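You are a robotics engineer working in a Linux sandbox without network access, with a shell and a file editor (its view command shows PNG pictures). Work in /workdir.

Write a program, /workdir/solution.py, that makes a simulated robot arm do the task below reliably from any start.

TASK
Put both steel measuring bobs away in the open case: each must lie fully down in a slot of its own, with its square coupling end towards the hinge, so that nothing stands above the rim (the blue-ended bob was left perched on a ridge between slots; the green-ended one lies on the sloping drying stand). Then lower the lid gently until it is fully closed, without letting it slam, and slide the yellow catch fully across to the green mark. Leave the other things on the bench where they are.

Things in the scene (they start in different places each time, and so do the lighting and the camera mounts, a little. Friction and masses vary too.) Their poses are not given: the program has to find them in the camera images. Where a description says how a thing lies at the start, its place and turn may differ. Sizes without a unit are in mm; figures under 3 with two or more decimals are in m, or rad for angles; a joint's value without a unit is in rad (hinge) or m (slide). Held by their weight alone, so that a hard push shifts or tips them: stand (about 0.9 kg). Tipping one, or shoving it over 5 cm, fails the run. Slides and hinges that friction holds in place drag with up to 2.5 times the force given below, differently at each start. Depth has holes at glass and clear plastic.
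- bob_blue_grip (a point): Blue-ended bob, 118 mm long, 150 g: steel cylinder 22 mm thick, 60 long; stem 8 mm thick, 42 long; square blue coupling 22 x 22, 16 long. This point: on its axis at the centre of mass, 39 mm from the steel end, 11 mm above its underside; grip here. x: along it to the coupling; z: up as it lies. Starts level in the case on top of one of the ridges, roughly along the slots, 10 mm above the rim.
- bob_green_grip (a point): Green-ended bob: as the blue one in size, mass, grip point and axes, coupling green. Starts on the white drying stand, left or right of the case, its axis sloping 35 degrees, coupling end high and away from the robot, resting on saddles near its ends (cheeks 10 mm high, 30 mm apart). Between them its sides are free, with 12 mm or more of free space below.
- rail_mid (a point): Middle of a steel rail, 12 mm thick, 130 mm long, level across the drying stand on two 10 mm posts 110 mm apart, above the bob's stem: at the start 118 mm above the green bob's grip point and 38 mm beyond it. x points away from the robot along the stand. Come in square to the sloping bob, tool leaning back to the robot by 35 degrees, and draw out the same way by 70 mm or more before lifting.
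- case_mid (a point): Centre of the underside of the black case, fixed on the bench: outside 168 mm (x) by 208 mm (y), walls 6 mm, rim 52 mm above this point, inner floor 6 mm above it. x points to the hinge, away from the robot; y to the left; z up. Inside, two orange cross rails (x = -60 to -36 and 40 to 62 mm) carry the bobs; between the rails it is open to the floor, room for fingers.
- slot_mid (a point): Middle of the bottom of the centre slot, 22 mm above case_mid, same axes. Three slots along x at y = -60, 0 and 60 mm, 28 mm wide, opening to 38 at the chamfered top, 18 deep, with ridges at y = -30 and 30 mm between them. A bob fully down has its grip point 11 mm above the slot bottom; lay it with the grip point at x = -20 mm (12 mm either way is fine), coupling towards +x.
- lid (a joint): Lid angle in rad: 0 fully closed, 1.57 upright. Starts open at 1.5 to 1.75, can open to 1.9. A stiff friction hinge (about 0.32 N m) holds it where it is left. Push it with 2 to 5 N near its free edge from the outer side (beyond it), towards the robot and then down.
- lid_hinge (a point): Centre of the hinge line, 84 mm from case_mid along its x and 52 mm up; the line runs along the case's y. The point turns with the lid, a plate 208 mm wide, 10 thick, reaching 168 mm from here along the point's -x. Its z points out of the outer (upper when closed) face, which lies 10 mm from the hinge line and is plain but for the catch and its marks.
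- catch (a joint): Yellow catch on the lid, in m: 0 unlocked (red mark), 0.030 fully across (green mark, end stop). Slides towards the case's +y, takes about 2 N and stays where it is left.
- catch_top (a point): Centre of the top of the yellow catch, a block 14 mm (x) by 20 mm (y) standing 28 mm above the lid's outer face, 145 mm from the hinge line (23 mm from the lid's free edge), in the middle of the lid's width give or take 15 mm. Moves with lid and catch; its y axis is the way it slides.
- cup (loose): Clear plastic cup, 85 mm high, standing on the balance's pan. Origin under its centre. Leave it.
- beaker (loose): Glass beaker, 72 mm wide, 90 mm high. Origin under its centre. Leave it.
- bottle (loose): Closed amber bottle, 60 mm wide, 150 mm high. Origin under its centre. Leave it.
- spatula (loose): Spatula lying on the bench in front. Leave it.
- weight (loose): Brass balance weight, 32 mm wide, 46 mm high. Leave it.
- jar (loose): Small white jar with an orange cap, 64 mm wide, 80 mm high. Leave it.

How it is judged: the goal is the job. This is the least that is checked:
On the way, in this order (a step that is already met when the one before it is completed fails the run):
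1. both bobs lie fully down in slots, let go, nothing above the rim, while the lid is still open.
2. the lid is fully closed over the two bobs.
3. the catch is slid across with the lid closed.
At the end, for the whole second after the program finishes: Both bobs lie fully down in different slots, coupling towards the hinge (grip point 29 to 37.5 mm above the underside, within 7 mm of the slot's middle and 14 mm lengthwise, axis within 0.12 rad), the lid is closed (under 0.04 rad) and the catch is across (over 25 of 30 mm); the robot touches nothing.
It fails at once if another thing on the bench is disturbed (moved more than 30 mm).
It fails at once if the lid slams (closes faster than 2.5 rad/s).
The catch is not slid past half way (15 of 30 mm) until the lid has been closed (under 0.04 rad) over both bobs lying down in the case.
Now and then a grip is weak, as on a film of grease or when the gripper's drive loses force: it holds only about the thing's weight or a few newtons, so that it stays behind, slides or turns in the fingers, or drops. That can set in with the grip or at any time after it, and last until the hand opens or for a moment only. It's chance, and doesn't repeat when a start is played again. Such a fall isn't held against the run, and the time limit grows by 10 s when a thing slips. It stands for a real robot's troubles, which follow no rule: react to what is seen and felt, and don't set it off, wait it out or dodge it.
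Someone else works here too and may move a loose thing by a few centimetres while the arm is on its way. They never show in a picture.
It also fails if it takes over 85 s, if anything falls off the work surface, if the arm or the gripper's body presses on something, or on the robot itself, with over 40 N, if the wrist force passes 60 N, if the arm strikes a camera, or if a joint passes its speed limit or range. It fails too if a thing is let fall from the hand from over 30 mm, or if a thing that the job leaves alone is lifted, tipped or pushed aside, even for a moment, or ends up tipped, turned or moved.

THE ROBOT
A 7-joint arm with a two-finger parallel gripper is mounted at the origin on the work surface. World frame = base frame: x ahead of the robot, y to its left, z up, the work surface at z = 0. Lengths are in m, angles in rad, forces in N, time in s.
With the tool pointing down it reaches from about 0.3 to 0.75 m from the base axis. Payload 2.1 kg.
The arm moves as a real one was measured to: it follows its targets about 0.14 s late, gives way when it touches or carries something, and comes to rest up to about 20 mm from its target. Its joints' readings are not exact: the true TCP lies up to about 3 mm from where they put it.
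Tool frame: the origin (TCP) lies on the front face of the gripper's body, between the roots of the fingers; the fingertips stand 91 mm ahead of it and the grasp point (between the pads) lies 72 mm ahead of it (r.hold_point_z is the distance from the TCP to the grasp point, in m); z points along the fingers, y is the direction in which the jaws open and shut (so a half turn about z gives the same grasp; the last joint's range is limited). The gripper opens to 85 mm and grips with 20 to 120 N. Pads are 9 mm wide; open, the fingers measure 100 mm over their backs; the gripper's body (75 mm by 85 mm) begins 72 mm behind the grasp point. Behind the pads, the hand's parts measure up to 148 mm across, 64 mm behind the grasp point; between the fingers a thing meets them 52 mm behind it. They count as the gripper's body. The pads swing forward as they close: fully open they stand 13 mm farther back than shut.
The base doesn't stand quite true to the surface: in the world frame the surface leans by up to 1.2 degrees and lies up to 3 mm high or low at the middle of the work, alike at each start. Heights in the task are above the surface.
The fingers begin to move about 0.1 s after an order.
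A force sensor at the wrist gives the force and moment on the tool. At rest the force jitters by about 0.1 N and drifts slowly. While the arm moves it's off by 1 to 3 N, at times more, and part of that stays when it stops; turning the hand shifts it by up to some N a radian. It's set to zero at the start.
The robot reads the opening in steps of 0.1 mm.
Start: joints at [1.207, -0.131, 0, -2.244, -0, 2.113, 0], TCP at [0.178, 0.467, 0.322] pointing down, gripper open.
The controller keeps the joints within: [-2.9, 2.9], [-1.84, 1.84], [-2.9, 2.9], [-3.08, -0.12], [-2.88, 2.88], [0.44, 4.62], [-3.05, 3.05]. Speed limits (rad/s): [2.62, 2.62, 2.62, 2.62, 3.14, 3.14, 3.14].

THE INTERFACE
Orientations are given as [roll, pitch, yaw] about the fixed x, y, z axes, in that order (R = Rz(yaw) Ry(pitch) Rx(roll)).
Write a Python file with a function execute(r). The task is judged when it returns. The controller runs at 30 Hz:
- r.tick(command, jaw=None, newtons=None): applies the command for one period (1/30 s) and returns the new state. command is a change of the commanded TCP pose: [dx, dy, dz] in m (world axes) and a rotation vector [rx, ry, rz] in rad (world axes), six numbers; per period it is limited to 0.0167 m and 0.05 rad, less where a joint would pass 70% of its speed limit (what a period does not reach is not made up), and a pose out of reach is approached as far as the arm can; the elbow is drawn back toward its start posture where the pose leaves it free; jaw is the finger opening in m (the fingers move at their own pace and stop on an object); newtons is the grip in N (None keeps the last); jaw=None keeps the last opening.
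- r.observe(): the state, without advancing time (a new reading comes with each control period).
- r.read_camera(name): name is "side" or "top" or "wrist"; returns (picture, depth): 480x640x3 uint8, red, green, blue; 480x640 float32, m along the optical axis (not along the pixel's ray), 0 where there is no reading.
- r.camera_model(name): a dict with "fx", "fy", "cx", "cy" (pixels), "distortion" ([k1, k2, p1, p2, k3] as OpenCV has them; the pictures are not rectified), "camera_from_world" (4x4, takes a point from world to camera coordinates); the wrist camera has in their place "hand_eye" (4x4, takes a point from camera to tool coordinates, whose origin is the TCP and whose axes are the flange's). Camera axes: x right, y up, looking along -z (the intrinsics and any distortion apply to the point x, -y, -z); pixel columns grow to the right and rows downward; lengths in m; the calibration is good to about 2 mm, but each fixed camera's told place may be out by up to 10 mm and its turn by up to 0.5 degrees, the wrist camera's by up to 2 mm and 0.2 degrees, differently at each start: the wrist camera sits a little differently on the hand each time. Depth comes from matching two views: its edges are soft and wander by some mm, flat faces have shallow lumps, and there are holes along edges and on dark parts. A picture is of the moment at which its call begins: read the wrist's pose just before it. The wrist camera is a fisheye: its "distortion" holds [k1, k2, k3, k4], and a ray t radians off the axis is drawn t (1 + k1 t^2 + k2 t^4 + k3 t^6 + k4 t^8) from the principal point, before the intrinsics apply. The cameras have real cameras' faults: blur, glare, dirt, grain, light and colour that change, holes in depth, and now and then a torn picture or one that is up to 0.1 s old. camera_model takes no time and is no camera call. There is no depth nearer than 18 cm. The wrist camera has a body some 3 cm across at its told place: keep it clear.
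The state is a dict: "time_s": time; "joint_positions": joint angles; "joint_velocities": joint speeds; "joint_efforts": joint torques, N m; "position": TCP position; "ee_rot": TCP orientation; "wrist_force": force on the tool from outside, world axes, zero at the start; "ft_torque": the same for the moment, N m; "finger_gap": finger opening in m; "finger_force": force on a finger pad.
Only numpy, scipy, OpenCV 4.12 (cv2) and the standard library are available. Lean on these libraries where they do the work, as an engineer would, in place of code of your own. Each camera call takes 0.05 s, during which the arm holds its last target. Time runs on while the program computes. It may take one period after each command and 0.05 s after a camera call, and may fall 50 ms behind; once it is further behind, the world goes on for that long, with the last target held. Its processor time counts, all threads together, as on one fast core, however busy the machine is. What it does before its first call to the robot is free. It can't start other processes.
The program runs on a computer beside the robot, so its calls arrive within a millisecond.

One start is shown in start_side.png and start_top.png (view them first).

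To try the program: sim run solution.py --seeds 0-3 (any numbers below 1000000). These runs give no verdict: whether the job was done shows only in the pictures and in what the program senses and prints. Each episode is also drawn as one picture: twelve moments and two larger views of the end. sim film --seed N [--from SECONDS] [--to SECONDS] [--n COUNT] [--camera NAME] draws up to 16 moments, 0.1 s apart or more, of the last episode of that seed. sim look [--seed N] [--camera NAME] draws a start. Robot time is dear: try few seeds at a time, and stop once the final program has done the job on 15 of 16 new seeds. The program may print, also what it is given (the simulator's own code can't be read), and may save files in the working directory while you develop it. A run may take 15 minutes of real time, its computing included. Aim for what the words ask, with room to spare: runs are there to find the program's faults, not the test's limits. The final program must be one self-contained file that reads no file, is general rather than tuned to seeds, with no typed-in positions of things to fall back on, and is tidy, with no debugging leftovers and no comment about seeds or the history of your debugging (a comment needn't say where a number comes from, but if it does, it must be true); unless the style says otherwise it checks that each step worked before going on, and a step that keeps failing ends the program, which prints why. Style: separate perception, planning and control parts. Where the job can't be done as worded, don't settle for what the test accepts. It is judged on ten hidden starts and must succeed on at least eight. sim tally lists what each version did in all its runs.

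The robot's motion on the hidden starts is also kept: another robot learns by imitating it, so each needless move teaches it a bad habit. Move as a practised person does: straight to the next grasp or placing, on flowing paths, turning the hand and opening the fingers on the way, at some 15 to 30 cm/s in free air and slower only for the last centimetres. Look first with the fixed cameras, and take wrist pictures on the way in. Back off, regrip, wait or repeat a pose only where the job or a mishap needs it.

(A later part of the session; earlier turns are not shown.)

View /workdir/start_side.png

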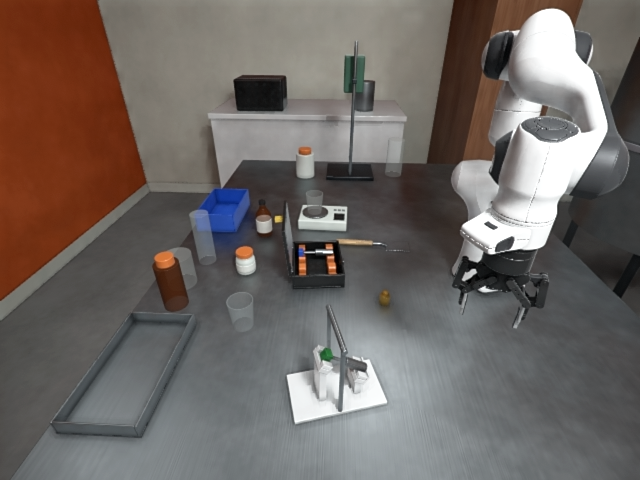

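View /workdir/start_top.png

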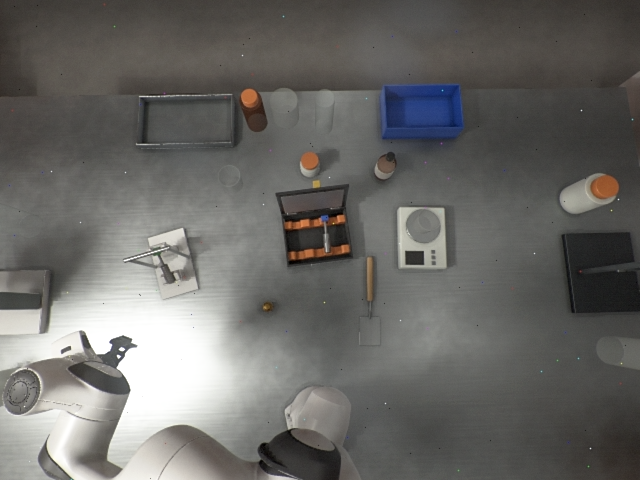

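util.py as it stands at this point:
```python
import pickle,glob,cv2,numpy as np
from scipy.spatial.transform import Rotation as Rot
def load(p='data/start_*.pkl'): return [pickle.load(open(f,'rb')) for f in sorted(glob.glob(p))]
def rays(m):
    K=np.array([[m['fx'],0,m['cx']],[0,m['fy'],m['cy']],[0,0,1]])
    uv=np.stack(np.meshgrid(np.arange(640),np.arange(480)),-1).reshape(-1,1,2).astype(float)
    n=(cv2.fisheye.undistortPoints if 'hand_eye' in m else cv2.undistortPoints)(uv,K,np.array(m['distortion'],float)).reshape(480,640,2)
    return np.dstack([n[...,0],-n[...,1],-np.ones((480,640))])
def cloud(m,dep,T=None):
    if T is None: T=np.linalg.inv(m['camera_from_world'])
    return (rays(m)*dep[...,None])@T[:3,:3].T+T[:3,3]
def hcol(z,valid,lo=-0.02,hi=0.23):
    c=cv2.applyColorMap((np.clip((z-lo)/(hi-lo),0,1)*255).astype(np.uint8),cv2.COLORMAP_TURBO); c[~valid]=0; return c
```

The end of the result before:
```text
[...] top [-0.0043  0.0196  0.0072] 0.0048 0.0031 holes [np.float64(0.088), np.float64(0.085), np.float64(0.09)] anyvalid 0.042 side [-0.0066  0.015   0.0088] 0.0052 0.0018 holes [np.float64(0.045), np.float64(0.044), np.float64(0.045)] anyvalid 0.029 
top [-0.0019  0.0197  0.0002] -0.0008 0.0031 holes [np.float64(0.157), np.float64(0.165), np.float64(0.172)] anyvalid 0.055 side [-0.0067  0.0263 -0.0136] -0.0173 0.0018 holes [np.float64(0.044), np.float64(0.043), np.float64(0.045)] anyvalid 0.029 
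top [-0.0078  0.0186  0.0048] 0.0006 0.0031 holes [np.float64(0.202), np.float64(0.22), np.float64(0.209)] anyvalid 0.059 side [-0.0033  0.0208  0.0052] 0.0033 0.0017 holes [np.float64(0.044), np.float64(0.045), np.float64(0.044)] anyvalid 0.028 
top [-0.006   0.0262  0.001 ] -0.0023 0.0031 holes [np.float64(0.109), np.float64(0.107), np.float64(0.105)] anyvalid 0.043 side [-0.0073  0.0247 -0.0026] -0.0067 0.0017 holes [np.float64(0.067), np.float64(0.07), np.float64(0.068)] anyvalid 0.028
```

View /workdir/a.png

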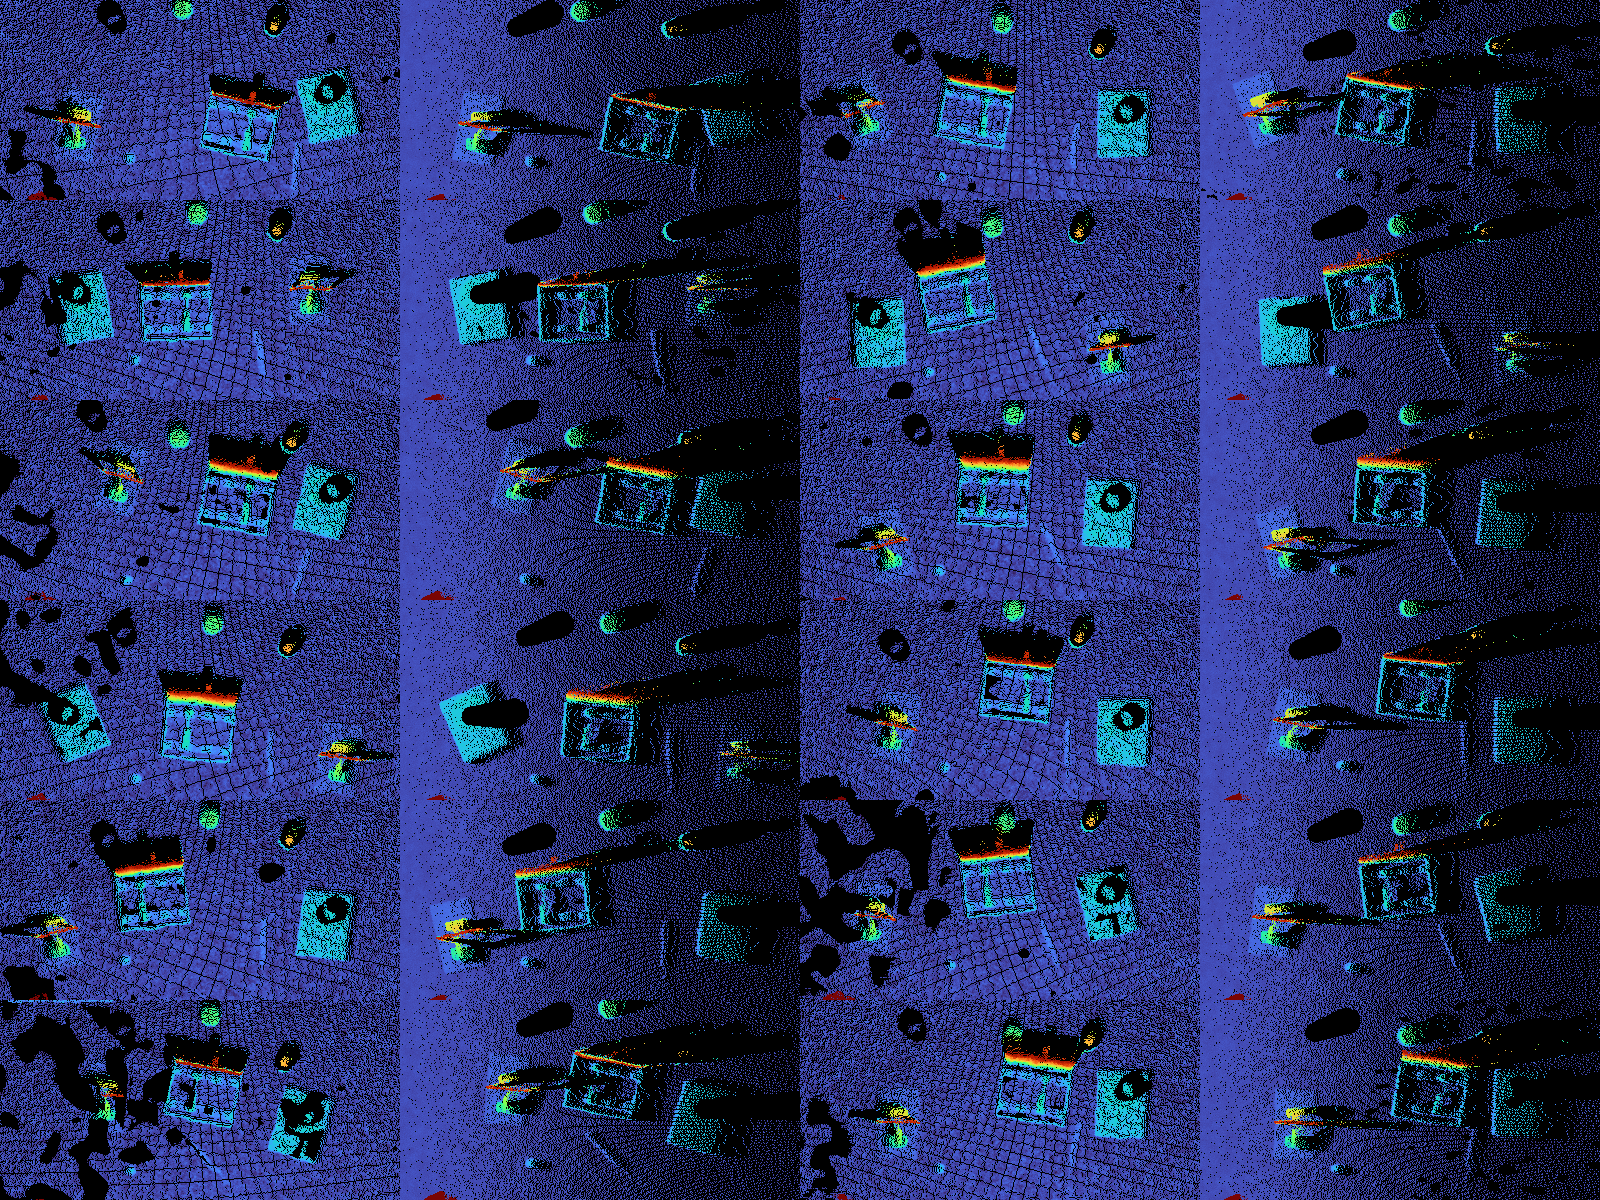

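```bash
cd /workdir; cat > probe.py <<'E'
import numpy as np, cv2, pickle, time
from scipy.spatial.transform import Rotation as Rot
from scipy import ndimage as ndi
def rays(m):
    K=np.array([[m['fx'],0,m['cx']],[0,m['fy'],m['cy']],[0,0,1]])
    uv=np.stack(np.meshgrid(np.arange(640),np.arange(480)),-1).reshape(-1,1,2).astype(float)
    n=(cv2.fisheye.undistortPoints if 'hand_eye' in m else cv2.undistortPoints)(uv,K,np.array(m['distortion'],float)).reshape(480,640,2)
    return np.dstack([n[...,0],-n[...,1],-np.ones((480,640))])
def plane(P):
    P=P[::7]
    A=np.c_[P[:,:2],np.ones(len(P))]; k=np.abs(P[:,2]-np.median(P[:,2]))<0.04
    for t in (.02,.01,.006,.006):
        c=np.linalg.lstsq(A[k],P[k,2],rcond=None)[0]; k=np.abs(A@c-P[:,2])<t
    return c
def coarse(m,im,dep):
    T=np.linalg.inv(m['camera_from_world']); P=(rays(m)*dep[...,None])@T[:3,:3].T+T[:3,3]
    ok=(dep>0)&(P[...,0]>.3)&(P[...,0]<.8)&(abs(P[...,1])<.6); Q=P[ok]; C=im[ok].astype(float)
    c=plane(Q); h=Q[:,2]-Q[:,:2]@c[:2]-c[2]
    o=(C[:,0]>1.6*C[:,1])&(C[:,0]>50)&(h>.018)&(h<.048)
    O=Q[o]; med=np.median(O,0); O=O[np.linalg.norm(O-med,axis=1)<.14]
    (cx,cy),(w,hh),a=cv2.minAreaRect(O[:,:2].astype(np.float32)); a=np.radians((a+45)%90-45)
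    R=Q[(h>.19)&(h<.23)&(np.hypot(Q[:,0]-cx,Q[:,1]-cy)>.2)&(Q[:,0]>.36)]
    mid=np.median(R,0); R=R[np.linalg.norm(R-mid,axis=1)<.09]; v=np.linalg.svd(R[:,:2]-R[:,:2].mean(0),full_matrices=False)[2][0]; v=v*np.sign(v[1])
    return (cx,cy,a),(R.mean(0),np.arctan2(-v[0],v[1]))
def tool(yaw,lean=0): return Rot.from_euler('z',yaw)*Rot.from_euler('y',-lean)*Rot.from_euler('x',np.pi)
def execute(r):
    s=r.observe(); L=[]; F=[]
    m=r.camera_model('top'); im,dep=r.read_camera('top')
    case,stand=coarse(m,im,dep); print(case,stand)
    cp=s['position'].copy(); cr=Rot.from_euler('xyz',s['ee_rot'])
    def shot(tag):
        s=r.observe(); F.append((tag,s,r.read_camera('wrist')))
    def go(p,R,T,hold=20,jaw=None,shots=0):
        nonlocal cp,cr
        p0,r0=cp.copy(),cr; w=(R*r0.inv()).as_rotvec(); n=int(T*30)
        for i in range(1,n+1+hold):
            u=min(i/n,1); u=u*u*(3-2*u); q=p0+(p-p0)*u; Q=Rot.from_rotvec(w*u)*r0
            s=r.tick(np.r_[q-cp,(Q*cr.inv()).as_rotvec()],jaw); cp,cr=q,Q
            L.append((s,cp.copy(),cr.as_rotvec()))
            if shots and i%shots==0 and n*.5<i<n: shot('mov')
    shot('start')
    cx,cy,a=case; ex=np.array([np.cos(a),np.sin(a),0]); c=np.array([cx,cy,0])
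    go(c-.03*ex+[0,0,.34],tool(a),2.6,shots=8,jaw=.05); shot('case')
    go(c-.03*ex+[0,0,.22],tool(a),1.); shot('case')
    go(c-.02*ex+[0,0,.175],tool(a),.8); shot('case')
    for d in ([.004,0,0],[0,.004,0],[0,0,.004],[-.004,-.004,-.004]): go(cp+d,cr,.1,hold=15)
    go(c-.08*ex+[0,0,.34],tool(a),1.,hold=0)
    mid,b=stand; ex=np.array([np.cos(b),np.sin(b),0]); g=mid-.038*ex-[0,0,.122]; R=tool(b,np.radians(35)); z=R.as_matrix()[:,2]
    go(g-z*(.072+.18),R,2.,shots=8); shot('stand')
    go(g-z*(.072+.10),R,.8); shot('stand')
    go(g-z*(.072+.06),R,.8); shot('stand')
    pickle.dump(dict(L=L,F=F,m=r.camera_model('wrist'),case=case,stand=stand),open('data/probe_%d.pkl'%int(time.time()*1000),'wb'))
E
cat > v3.py <<'E'
from util import *
from probe import coarse
for d in load(): print(coarse(d['top_m'],*d['top'][0]))
E
python v3.py;  sim run probe.py --seeds 2-3
```

```text
((0.46958062052726746, -0.12144190818071365, np.float64(-0.21032993814978754)), (array([0.47971012, 0.36096648, 0.21428803]), np.float64(-0.17117500089068383)))
((0.5076810121536255, 0.07518984377384186, np.float64(-0.20269971531060152)), (array([0.52204977, 0.40795939, 0.20344619]), np.float64(0.3710479284717376)))
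((0.515820324420929, 0.07224889099597931, np.float64(0.02210775325253442)), (array([ 0.58456217, -0.33202317,  0.20306473]), np.float64(-0.006273772971250661)))
((0.50497967004776, 0.12259130924940109, np.float64(0.20518968770604154)), (array([ 0.40897001, -0.33127325,  0.18902987]), np.float64(0.12405827454869733)))
((0.5455204844474792, -0.11097171157598495, np.float64(-0.17185138829783217)), (array([0.61903761, 0.22907703, 0.21302409]), np.float64(-0.2820042933047921)))
((0.5596178770065308, 0.017873898148536682, np.float64(-0.0327692651070435)), (array([0.41800933, 0.33664809, 0.20804906]), np.float64(0.26428244826575864)))
((0.4525851607322693, 0.004885435104370117, np.float64(-0.10922901947738194)), (array([ 0.37941307, -0.41818695,  0.19378829]), np.float64(-0.12722095990217422)))
((0.5788372755050659, -0.04951552301645279, np.float64(-0.12152589949471382)), (array([0.47258807, 0.30964524, 0.20979799]), np.float64(-0.20953992535273447)))
((0.5515404939651489, 0.1404883861541748, np.float64(0.12791332492170074)), (array([0.45325317, 0.42579525, 0.21749249]), np.float64(0.24360714914980133)))
((0.5927120447158813, 0.00570523738861084, np.float64(0.12461624826839858)), (array([0.49999801, 0.3724498 , 0.21089104]), np.float64(-0.1165841386868777)))
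((0.5638070702552795, -0.025374315679073334, np.float64(-0.17195192262898265)), (array([0.56341872, 0.2616688 , 0.20973024]), np.float64(-0.03645288798585497)))
((0.5725746750831604, -0.10006561875343323, np.float64(-0.16301022611098712)), (array([0.48387791, 0.30036204, 0.21003103]), np.float64(-0.009982889447157623)))
seed 2: ran (17.62 s, 0.07 s of it while the program computed)
  peaks (forces smoothed over 0.04 s; joint_speed as a share of its limit): {'wrist_N': 1.6, 'joint_speed': 0.39}
  printed:
    (0.5455204844474792, -0.11097171157598495, np.float64(-0.17185138829783217)) (array([0.61903761, 0.22907703, 0.21302409]), np.float64(-0.2820042933047921))
seed 3: ran (17.55 s)
  peaks (forces smoothed over 0.04 s; joint_speed as a share of its limit): {'wrist_N': 1.47, 'joint_speed': 0.45}
  printed:
    (0.515820324420929, 0.07224889099597931, np.float64(0.02210775325253442)) (array([ 0.58456217, -0.33202317,  0.20306473]), np.float64(-0.006273772971250661))
seed 2 drawn, picture: /workdir/pics/film_14_2.png
seed 3 drawn, picture: /workdir/pics/film_14_3.png
2 run
```

```bash
cd /workdir; cat >> util.py <<'E'
def pose(s):
    T=np.eye(4); T[:3,:3]=Rot.from_euler('xyz',s['ee_rot']).as_matrix(); T[:3,3]=s['position']; return T
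def plot(series,fn,W=1700,H=170):
    ims=[]
    for name,t,Y in series:
        Y=np.asarray(Y).reshape(len(t),-1); t=np.asarray(t); im=np.full((H,W,3),255,np.uint8); lo,hi=Y.min(),Y.max()+1e-9
        X=((t-t[0])/(t[-1]-t[0])*(W-1)).astype(int)
        for s in range(int(np.ceil(t[0])),int(t[-1])+1):
            x=int((s-t[0])/(t[-1]-t[0])*(W-1)); cv2.line(im,(x,0),(x,H),(225,225,225)); cv2.putText(im,str(s),(x,H-3),0,.35,(0,0,0))
        y0=int(H-1-(0-lo)/(hi-lo)*(H-1)); cv2.line(im,(0,y0),(W,y0),(150,150,150))
        for k in range(Y.shape[1]):
            cv2.polylines(im,[np.c_[X,H-1-(Y[:,k]-lo)/(hi-lo)*(H-1)].astype(np.int32)],False,[(0,0,255),(0,160,0),(255,0,0),(0,0,0),(200,0,200),(0,180,180),(180,180,0)][k],1,16)
        cv2.putText(im,'%s [%.3g, %.3g]'%(name,lo,hi),(5,14),0,.5,(0,0,0)); im[-1]=0; ims.append(im)
    cv2.imwrite(fn,np.vstack(ims))
E
cat > v4.py <<'E'
from util import *
S=[];rows=[]
for d in load('data/probe_*'):
    L=d['L']; t=np.array([l[0]['time_s'] for l in L]); p=np.array([l[0]['position'] for l in L]); c=np.array([l[1] for l in L])
    cl=np.array([np.interp(t-.14,t,c[:,k]) for k in range(3)]).T
    cr=np.array([l[2] for l in L]); R=Rot.from_euler('xyz',[l[0]['ee_rot'] for l in L]); idx=np.maximum(np.arange(len(t))-4,0)
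    S+=[('pos',t,p),('err mm',t,(p-cl)*1e3),('rot err',t,(R*Rot.from_rotvec(cr[idx]).inv()).as_rotvec()),('F',t,[l[0]['wrist_force'] for l in L]),('M',t,[l[0]['ft_torque'] for l in L])]
    f=[x for x in d['F'] if x[0] in('case','stand')]
    if not rows:
      for tag,s,(im,dep) in f:
        P=cloud(d['m'],dep,pose(s)@d['m']['hand_eye']); rows.append(np.hstack([im[:,:,::-1],hcol(P[...,2],dep>0,-.01,.13)]))
plot(S,'a.png',H=150); cv2.imwrite('b.png',np.vstack(rows[:3])); cv2.imwrite('c.png',np.vstack(rows[3:]))
E
python v4.py
```

View /workdir/a.png

View /workdir/b.png

View /workdir/c.png

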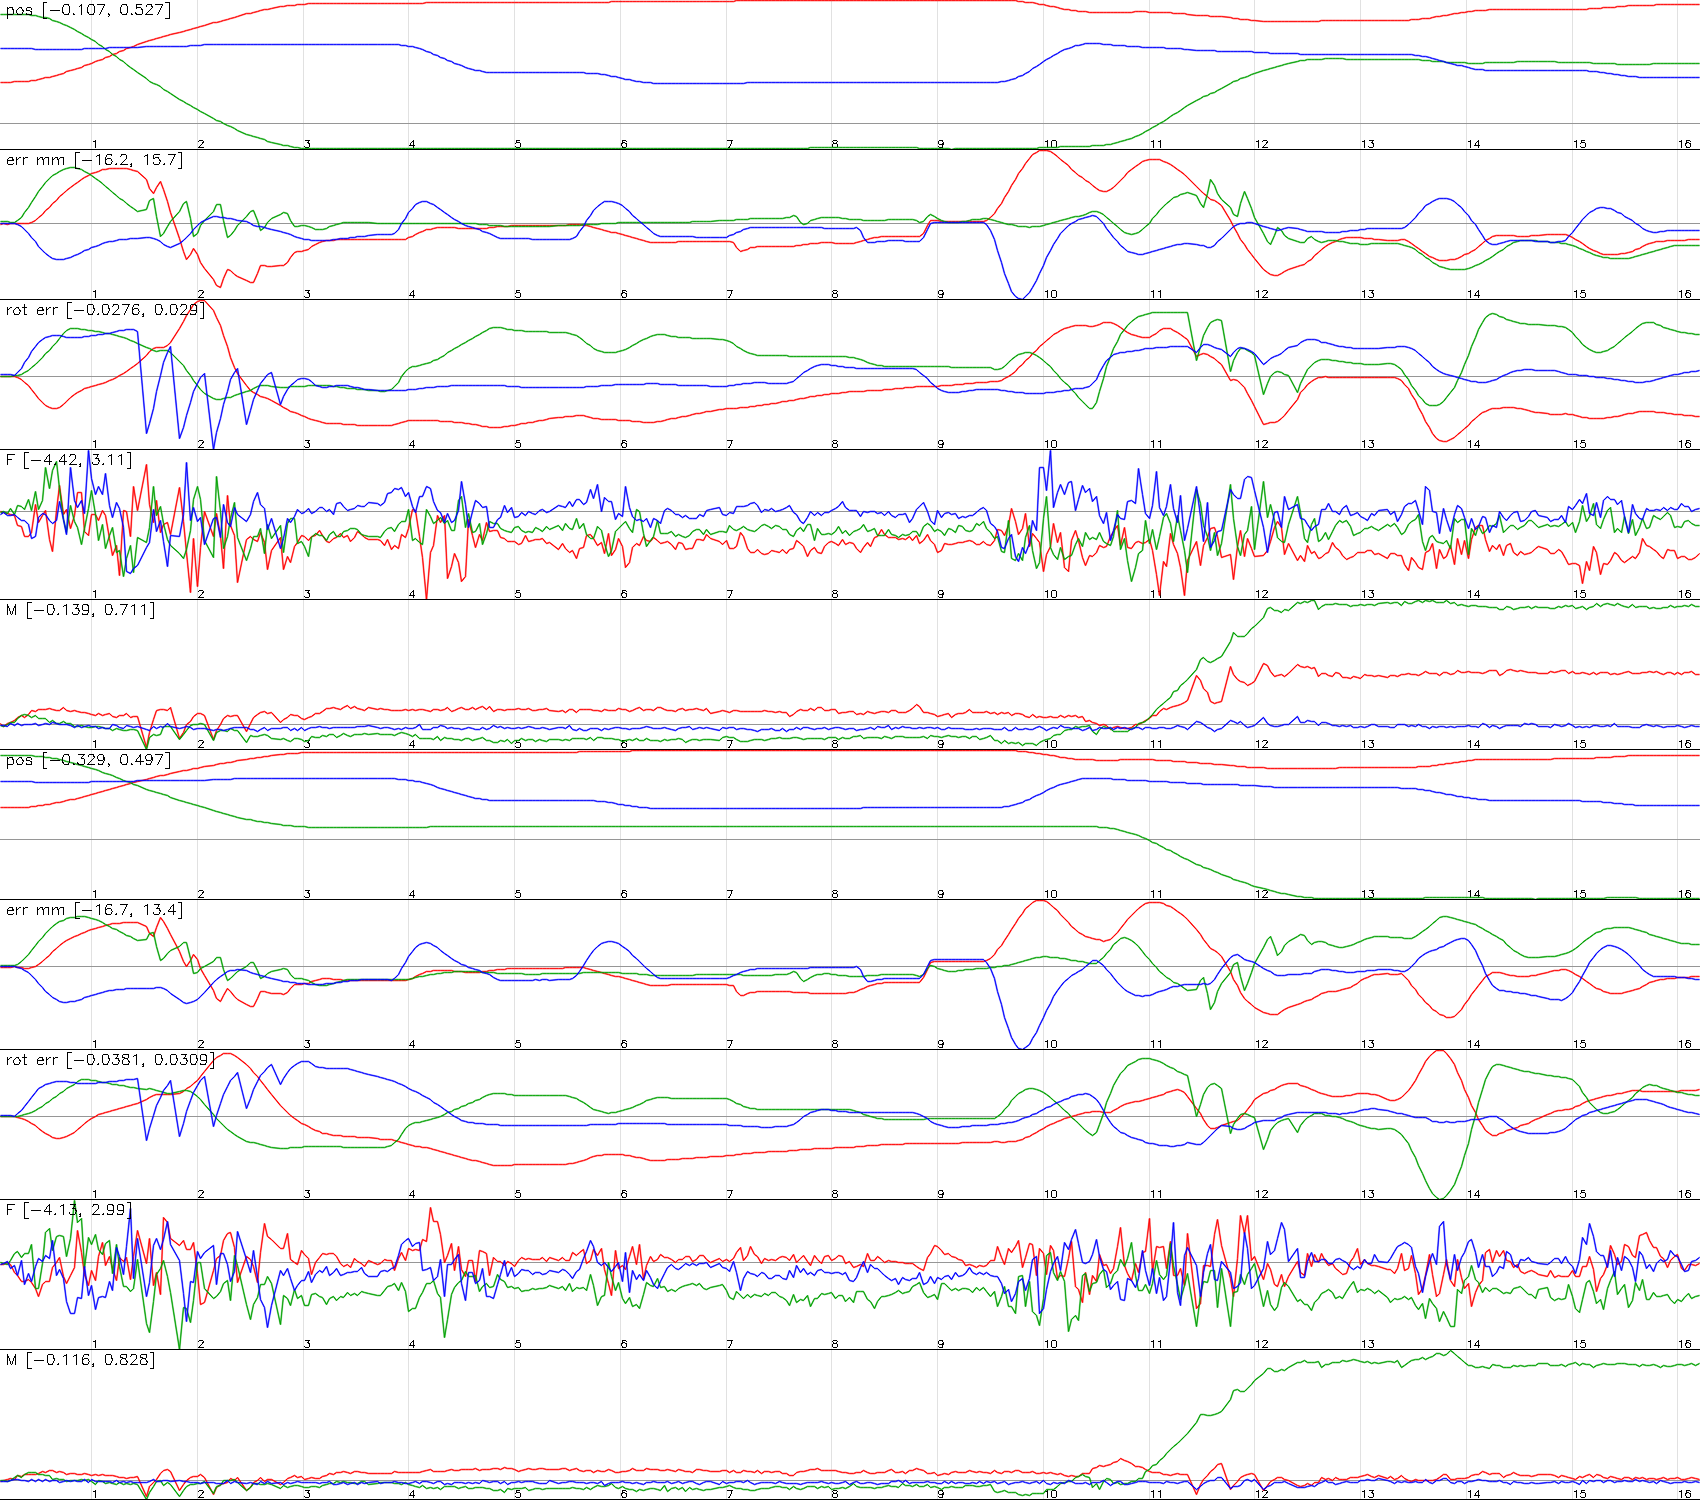

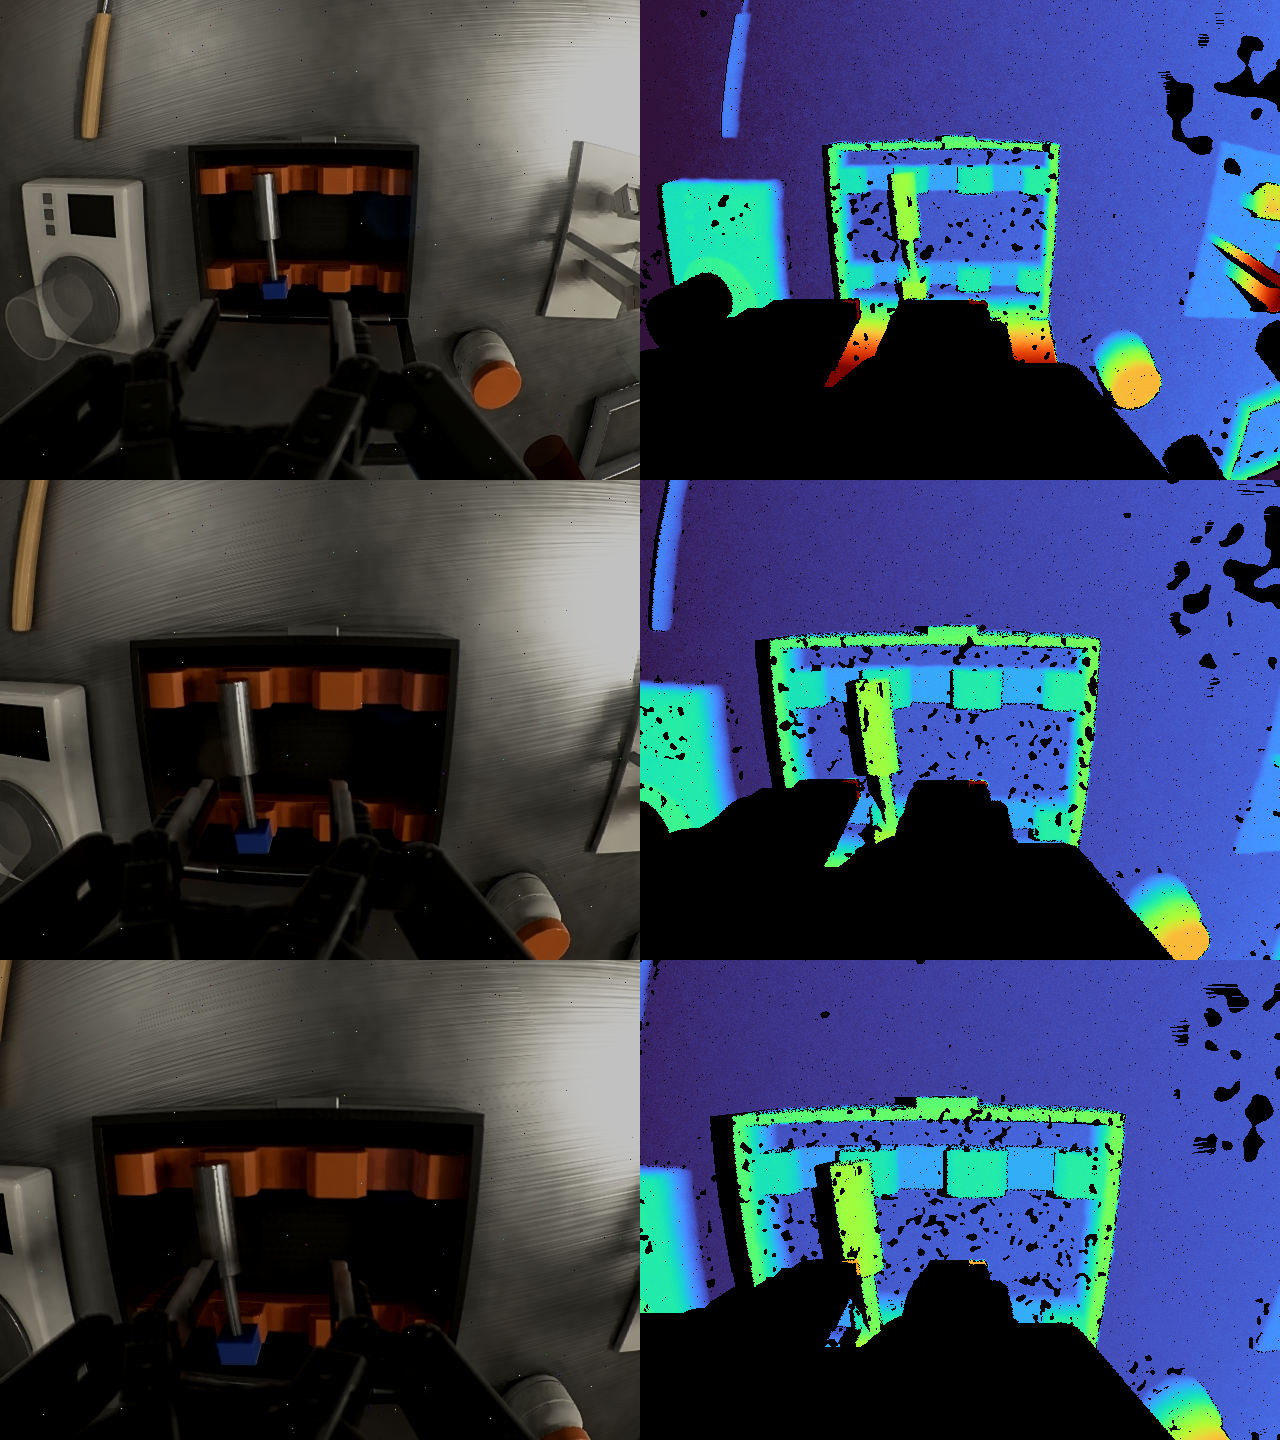

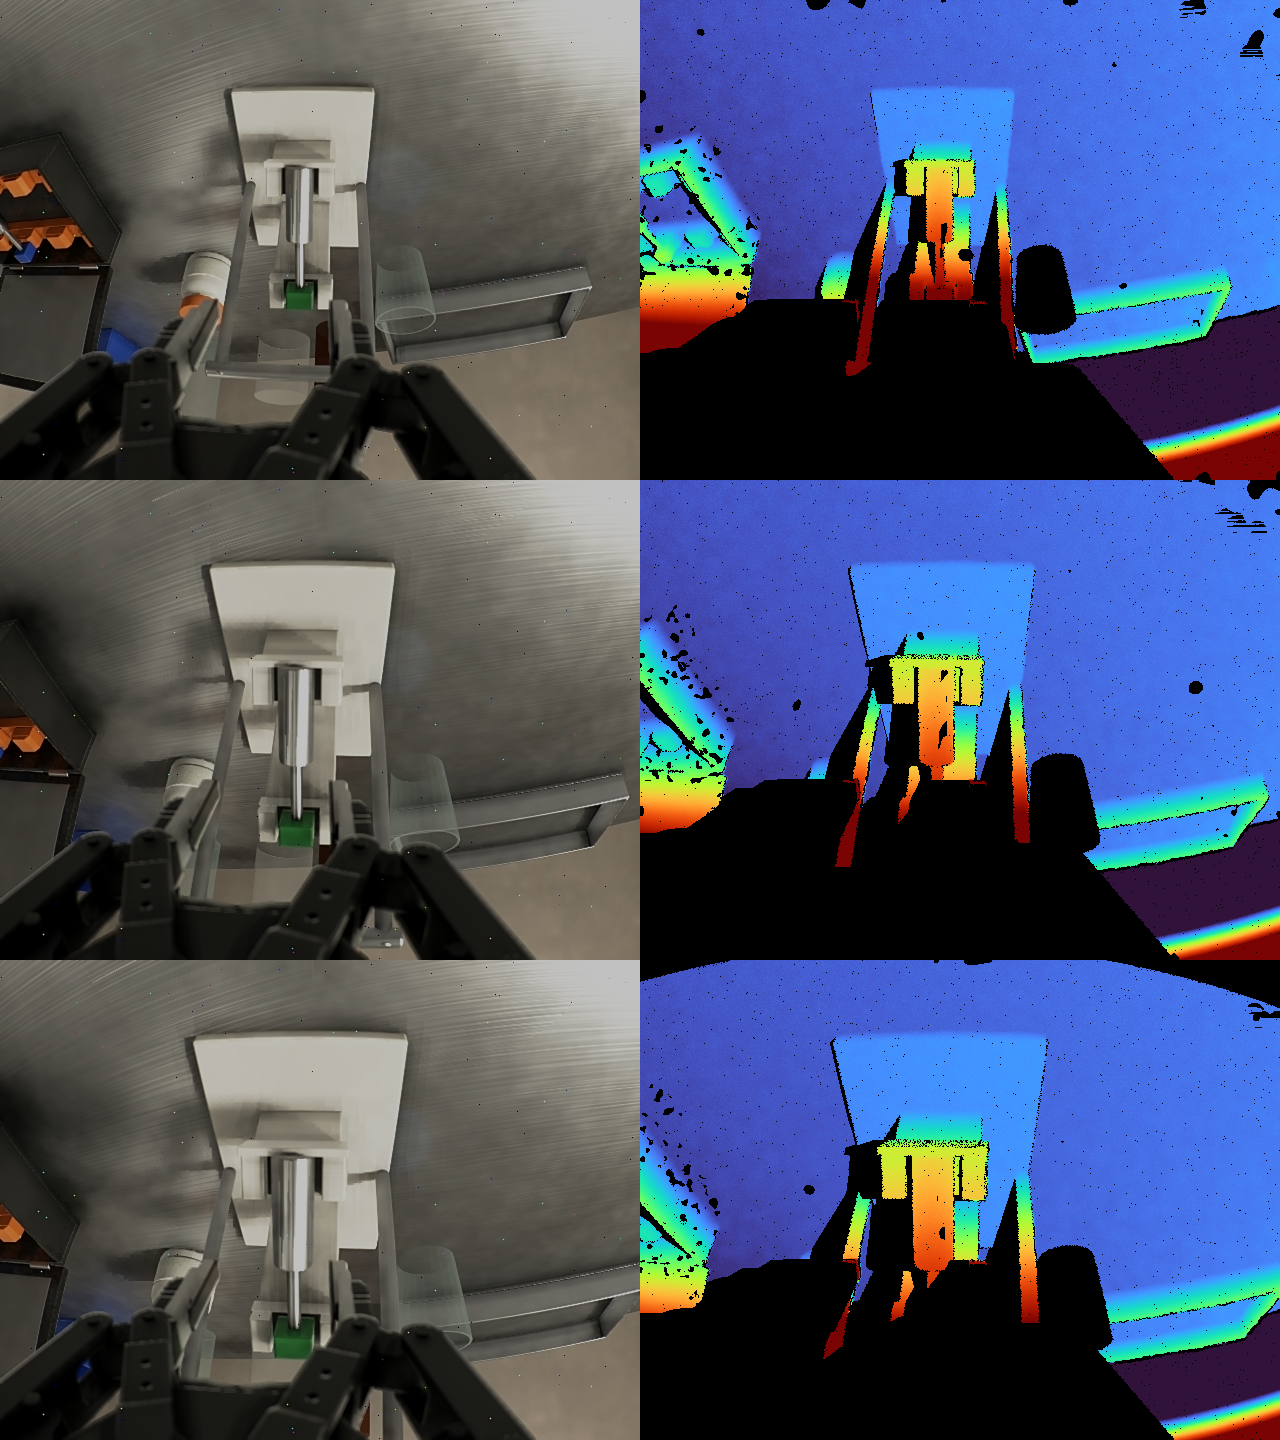

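```bash
cd /workdir; cat >> util.py <<'E'
DH=[(0,.333,0),(0,0,-np.pi/2),(0,.316,np.pi/2),(.0825,0,np.pi/2),(-.0825,.384,-np.pi/2),(0,0,np.pi/2),(.088,0,np.pi/2)]
def fk(q,L=0.107):
    T=np.eye(4); Z=[];O=[]
    for (a,d,al),t in zip(DH,q):
        ca,sa,c,s=np.cos(al),np.sin(al),np.cos(t),np.sin(t)
        T=T@np.array([[c,-s,0,a],[s*ca,c*ca,-sa,-d*sa],[s*sa,c*sa,ca,d*ca],[0,0,0,1]]); Z.append(T[:3,2]);O.append(T[:3,3])
    T=T.copy(); T[:3,3]+=T[:3,2]*L; Z=np.array(Z);O=np.array(O)
    return T,np.vstack([np.cross(Z,T[:3,3]-O).T,Z.T])
E
cat > v5.py <<'E'
from util import *
D=load('data/probe_*'); 
for i in (0,100,400):
    s=D[0]['L'][i][0]; T,_=fk(s['joint_positions'],0); print((np.linalg.inv(T)@pose(s)).round(4)[:3])
Lz=(np.linalg.inv(T)@pose(s))[2,3]
S=[]
for d in D:
    L=d['L']; t=np.array([l[0]['time_s'] for l in L]); Q=np.array([l[0]['joint_positions'] for l in L]); V=np.array([l[0]['joint_velocities'] for l in L]); E=[]
    for (s,cp,cr),q0 in zip(L,Q):
        q=q0.copy()
        for k in range(4):
            T,J=fk(q,Lz); e=np.r_[cp-T[:3,3],(Rot.from_rotvec(cr)*Rot.from_matrix(T[:3,:3]).inv()).as_rotvec()]; q+=np.linalg.pinv(J)@e
        E.append(q-q0)
    E=np.array(E); A=np.gradient(V,t,axis=0)
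    for j in range(7):
        X=np.c_[V[:,j],np.tanh(V[:,j]/.01),A[:,j],np.ones(len(t))]; c=np.linalg.lstsq(X,E[:,j],rcond=None)[0]; print(j,c.round(4),np.std(X@c-E[:,j]).round(4))
    if not S: S=[('j%d'%j,t,np.c_[E[:,j],.14*V[:,j]]) for j in range(7)]+[('q',t,Q)]
plot(S,'a.png')
# stand shape
ims=[]
for d in D:
    mid,b=d['stand']; Pts=[]
    for tag,s,(im,dep) in d['F']:
        if tag=='stand': Pts.append(cloud(d['m'],dep,pose(s)@d['m']['hand_eye'])[dep>0.2])
    P=np.vstack(Pts); P[:,2]-=-.004*(P[:,0]-.55)+.02*P[:,1]; P=(P-[mid[0],mid[1],0])@Rot.from_euler('z',b).as_matrix()
    P=P[(abs(P[:,0]+.03)<.13)&(abs(P[:,1])<.09)&(P[:,2]>-.01)&(P[:,2]<.23)]
    a=np.zeros((720,780,3),np.uint8); c=hcol(abs(P[:,1])[:,None],np.ones((len(P),1),bool),0,.06)[:,0]
    a[((.23-P[:,2])*3000).astype(int),((P[:,0]+.16)*3000).astype(int)]=c
    o=np.argsort(P[:,2]); bb=np.zeros((540,780,3),np.uint8); bb[((.09-P[o,1])*3000).astype(int),((P[o,0]+.16)*3000).astype(int)]=hcol(P[o,2][:,None],np.ones((len(P),1),bool),0,.15)[:,0]
    a=np.vstack([a,bb]); a[::30,::3]=90; a[::3,::30]=90; ims.append(a)
cv2.imwrite('b.png',np.hstack(ims))
E
python v5.py
```

View /workdir/a.png

View /workdir/b.png

```text
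[[ 1.      0.     -0.      0.    ]
 [-0.      1.     -0.     -0.    ]
 [ 0.      0.      1.      0.2078]]
[[ 1.     -0.      0.      0.    ]
 [ 0.      1.     -0.     -0.    ]
 [ 0.      0.      1.      0.2078]]
[[ 1.     -0.     -0.     -0.    ]
 [ 0.      1.     -0.     -0.    ]
 [ 0.      0.      1.      0.2078]]
0 [ 0.1159 -0.0087  0.0128 -0.0076] 0.0116
1 [ 0.1712  0.0232  0.0212 -0.0071] 0.0118
2 [ 0.1723 -0.0126 -0.0049  0.0054] 0.0141
3 [0.2034 0.0158 0.0163 0.0023] 0.0126
4 [0.1191 0.0248 0.0021 0.0019] 0.0151
5 [ 0.1325  0.0107  0.0107 -0.0015] 0.0075
6 [ 0.1213  0.0289  0.0057 -0.0012] 0.0155
0 [0.1091 0.0221 0.0057 0.0254] 0.013
1 [ 0.1787  0.0218  0.021  -0.0059] 0.013
2 [ 1.04e-01  5.20e-03  1.00e-04 -1.51e-02] 0.0166
3 [0.2134 0.0133 0.0185 0.0024] 0.0119
4 [ 1.124e-01  1.810e-02 -1.000e-04  8.500e-03] 0.0145
5 [ 0.1276  0.0159  0.0098 -0.0044] 0.0099
6 [ 0.0973  0.0249  0.0032 -0.005 ] 0.0155
```

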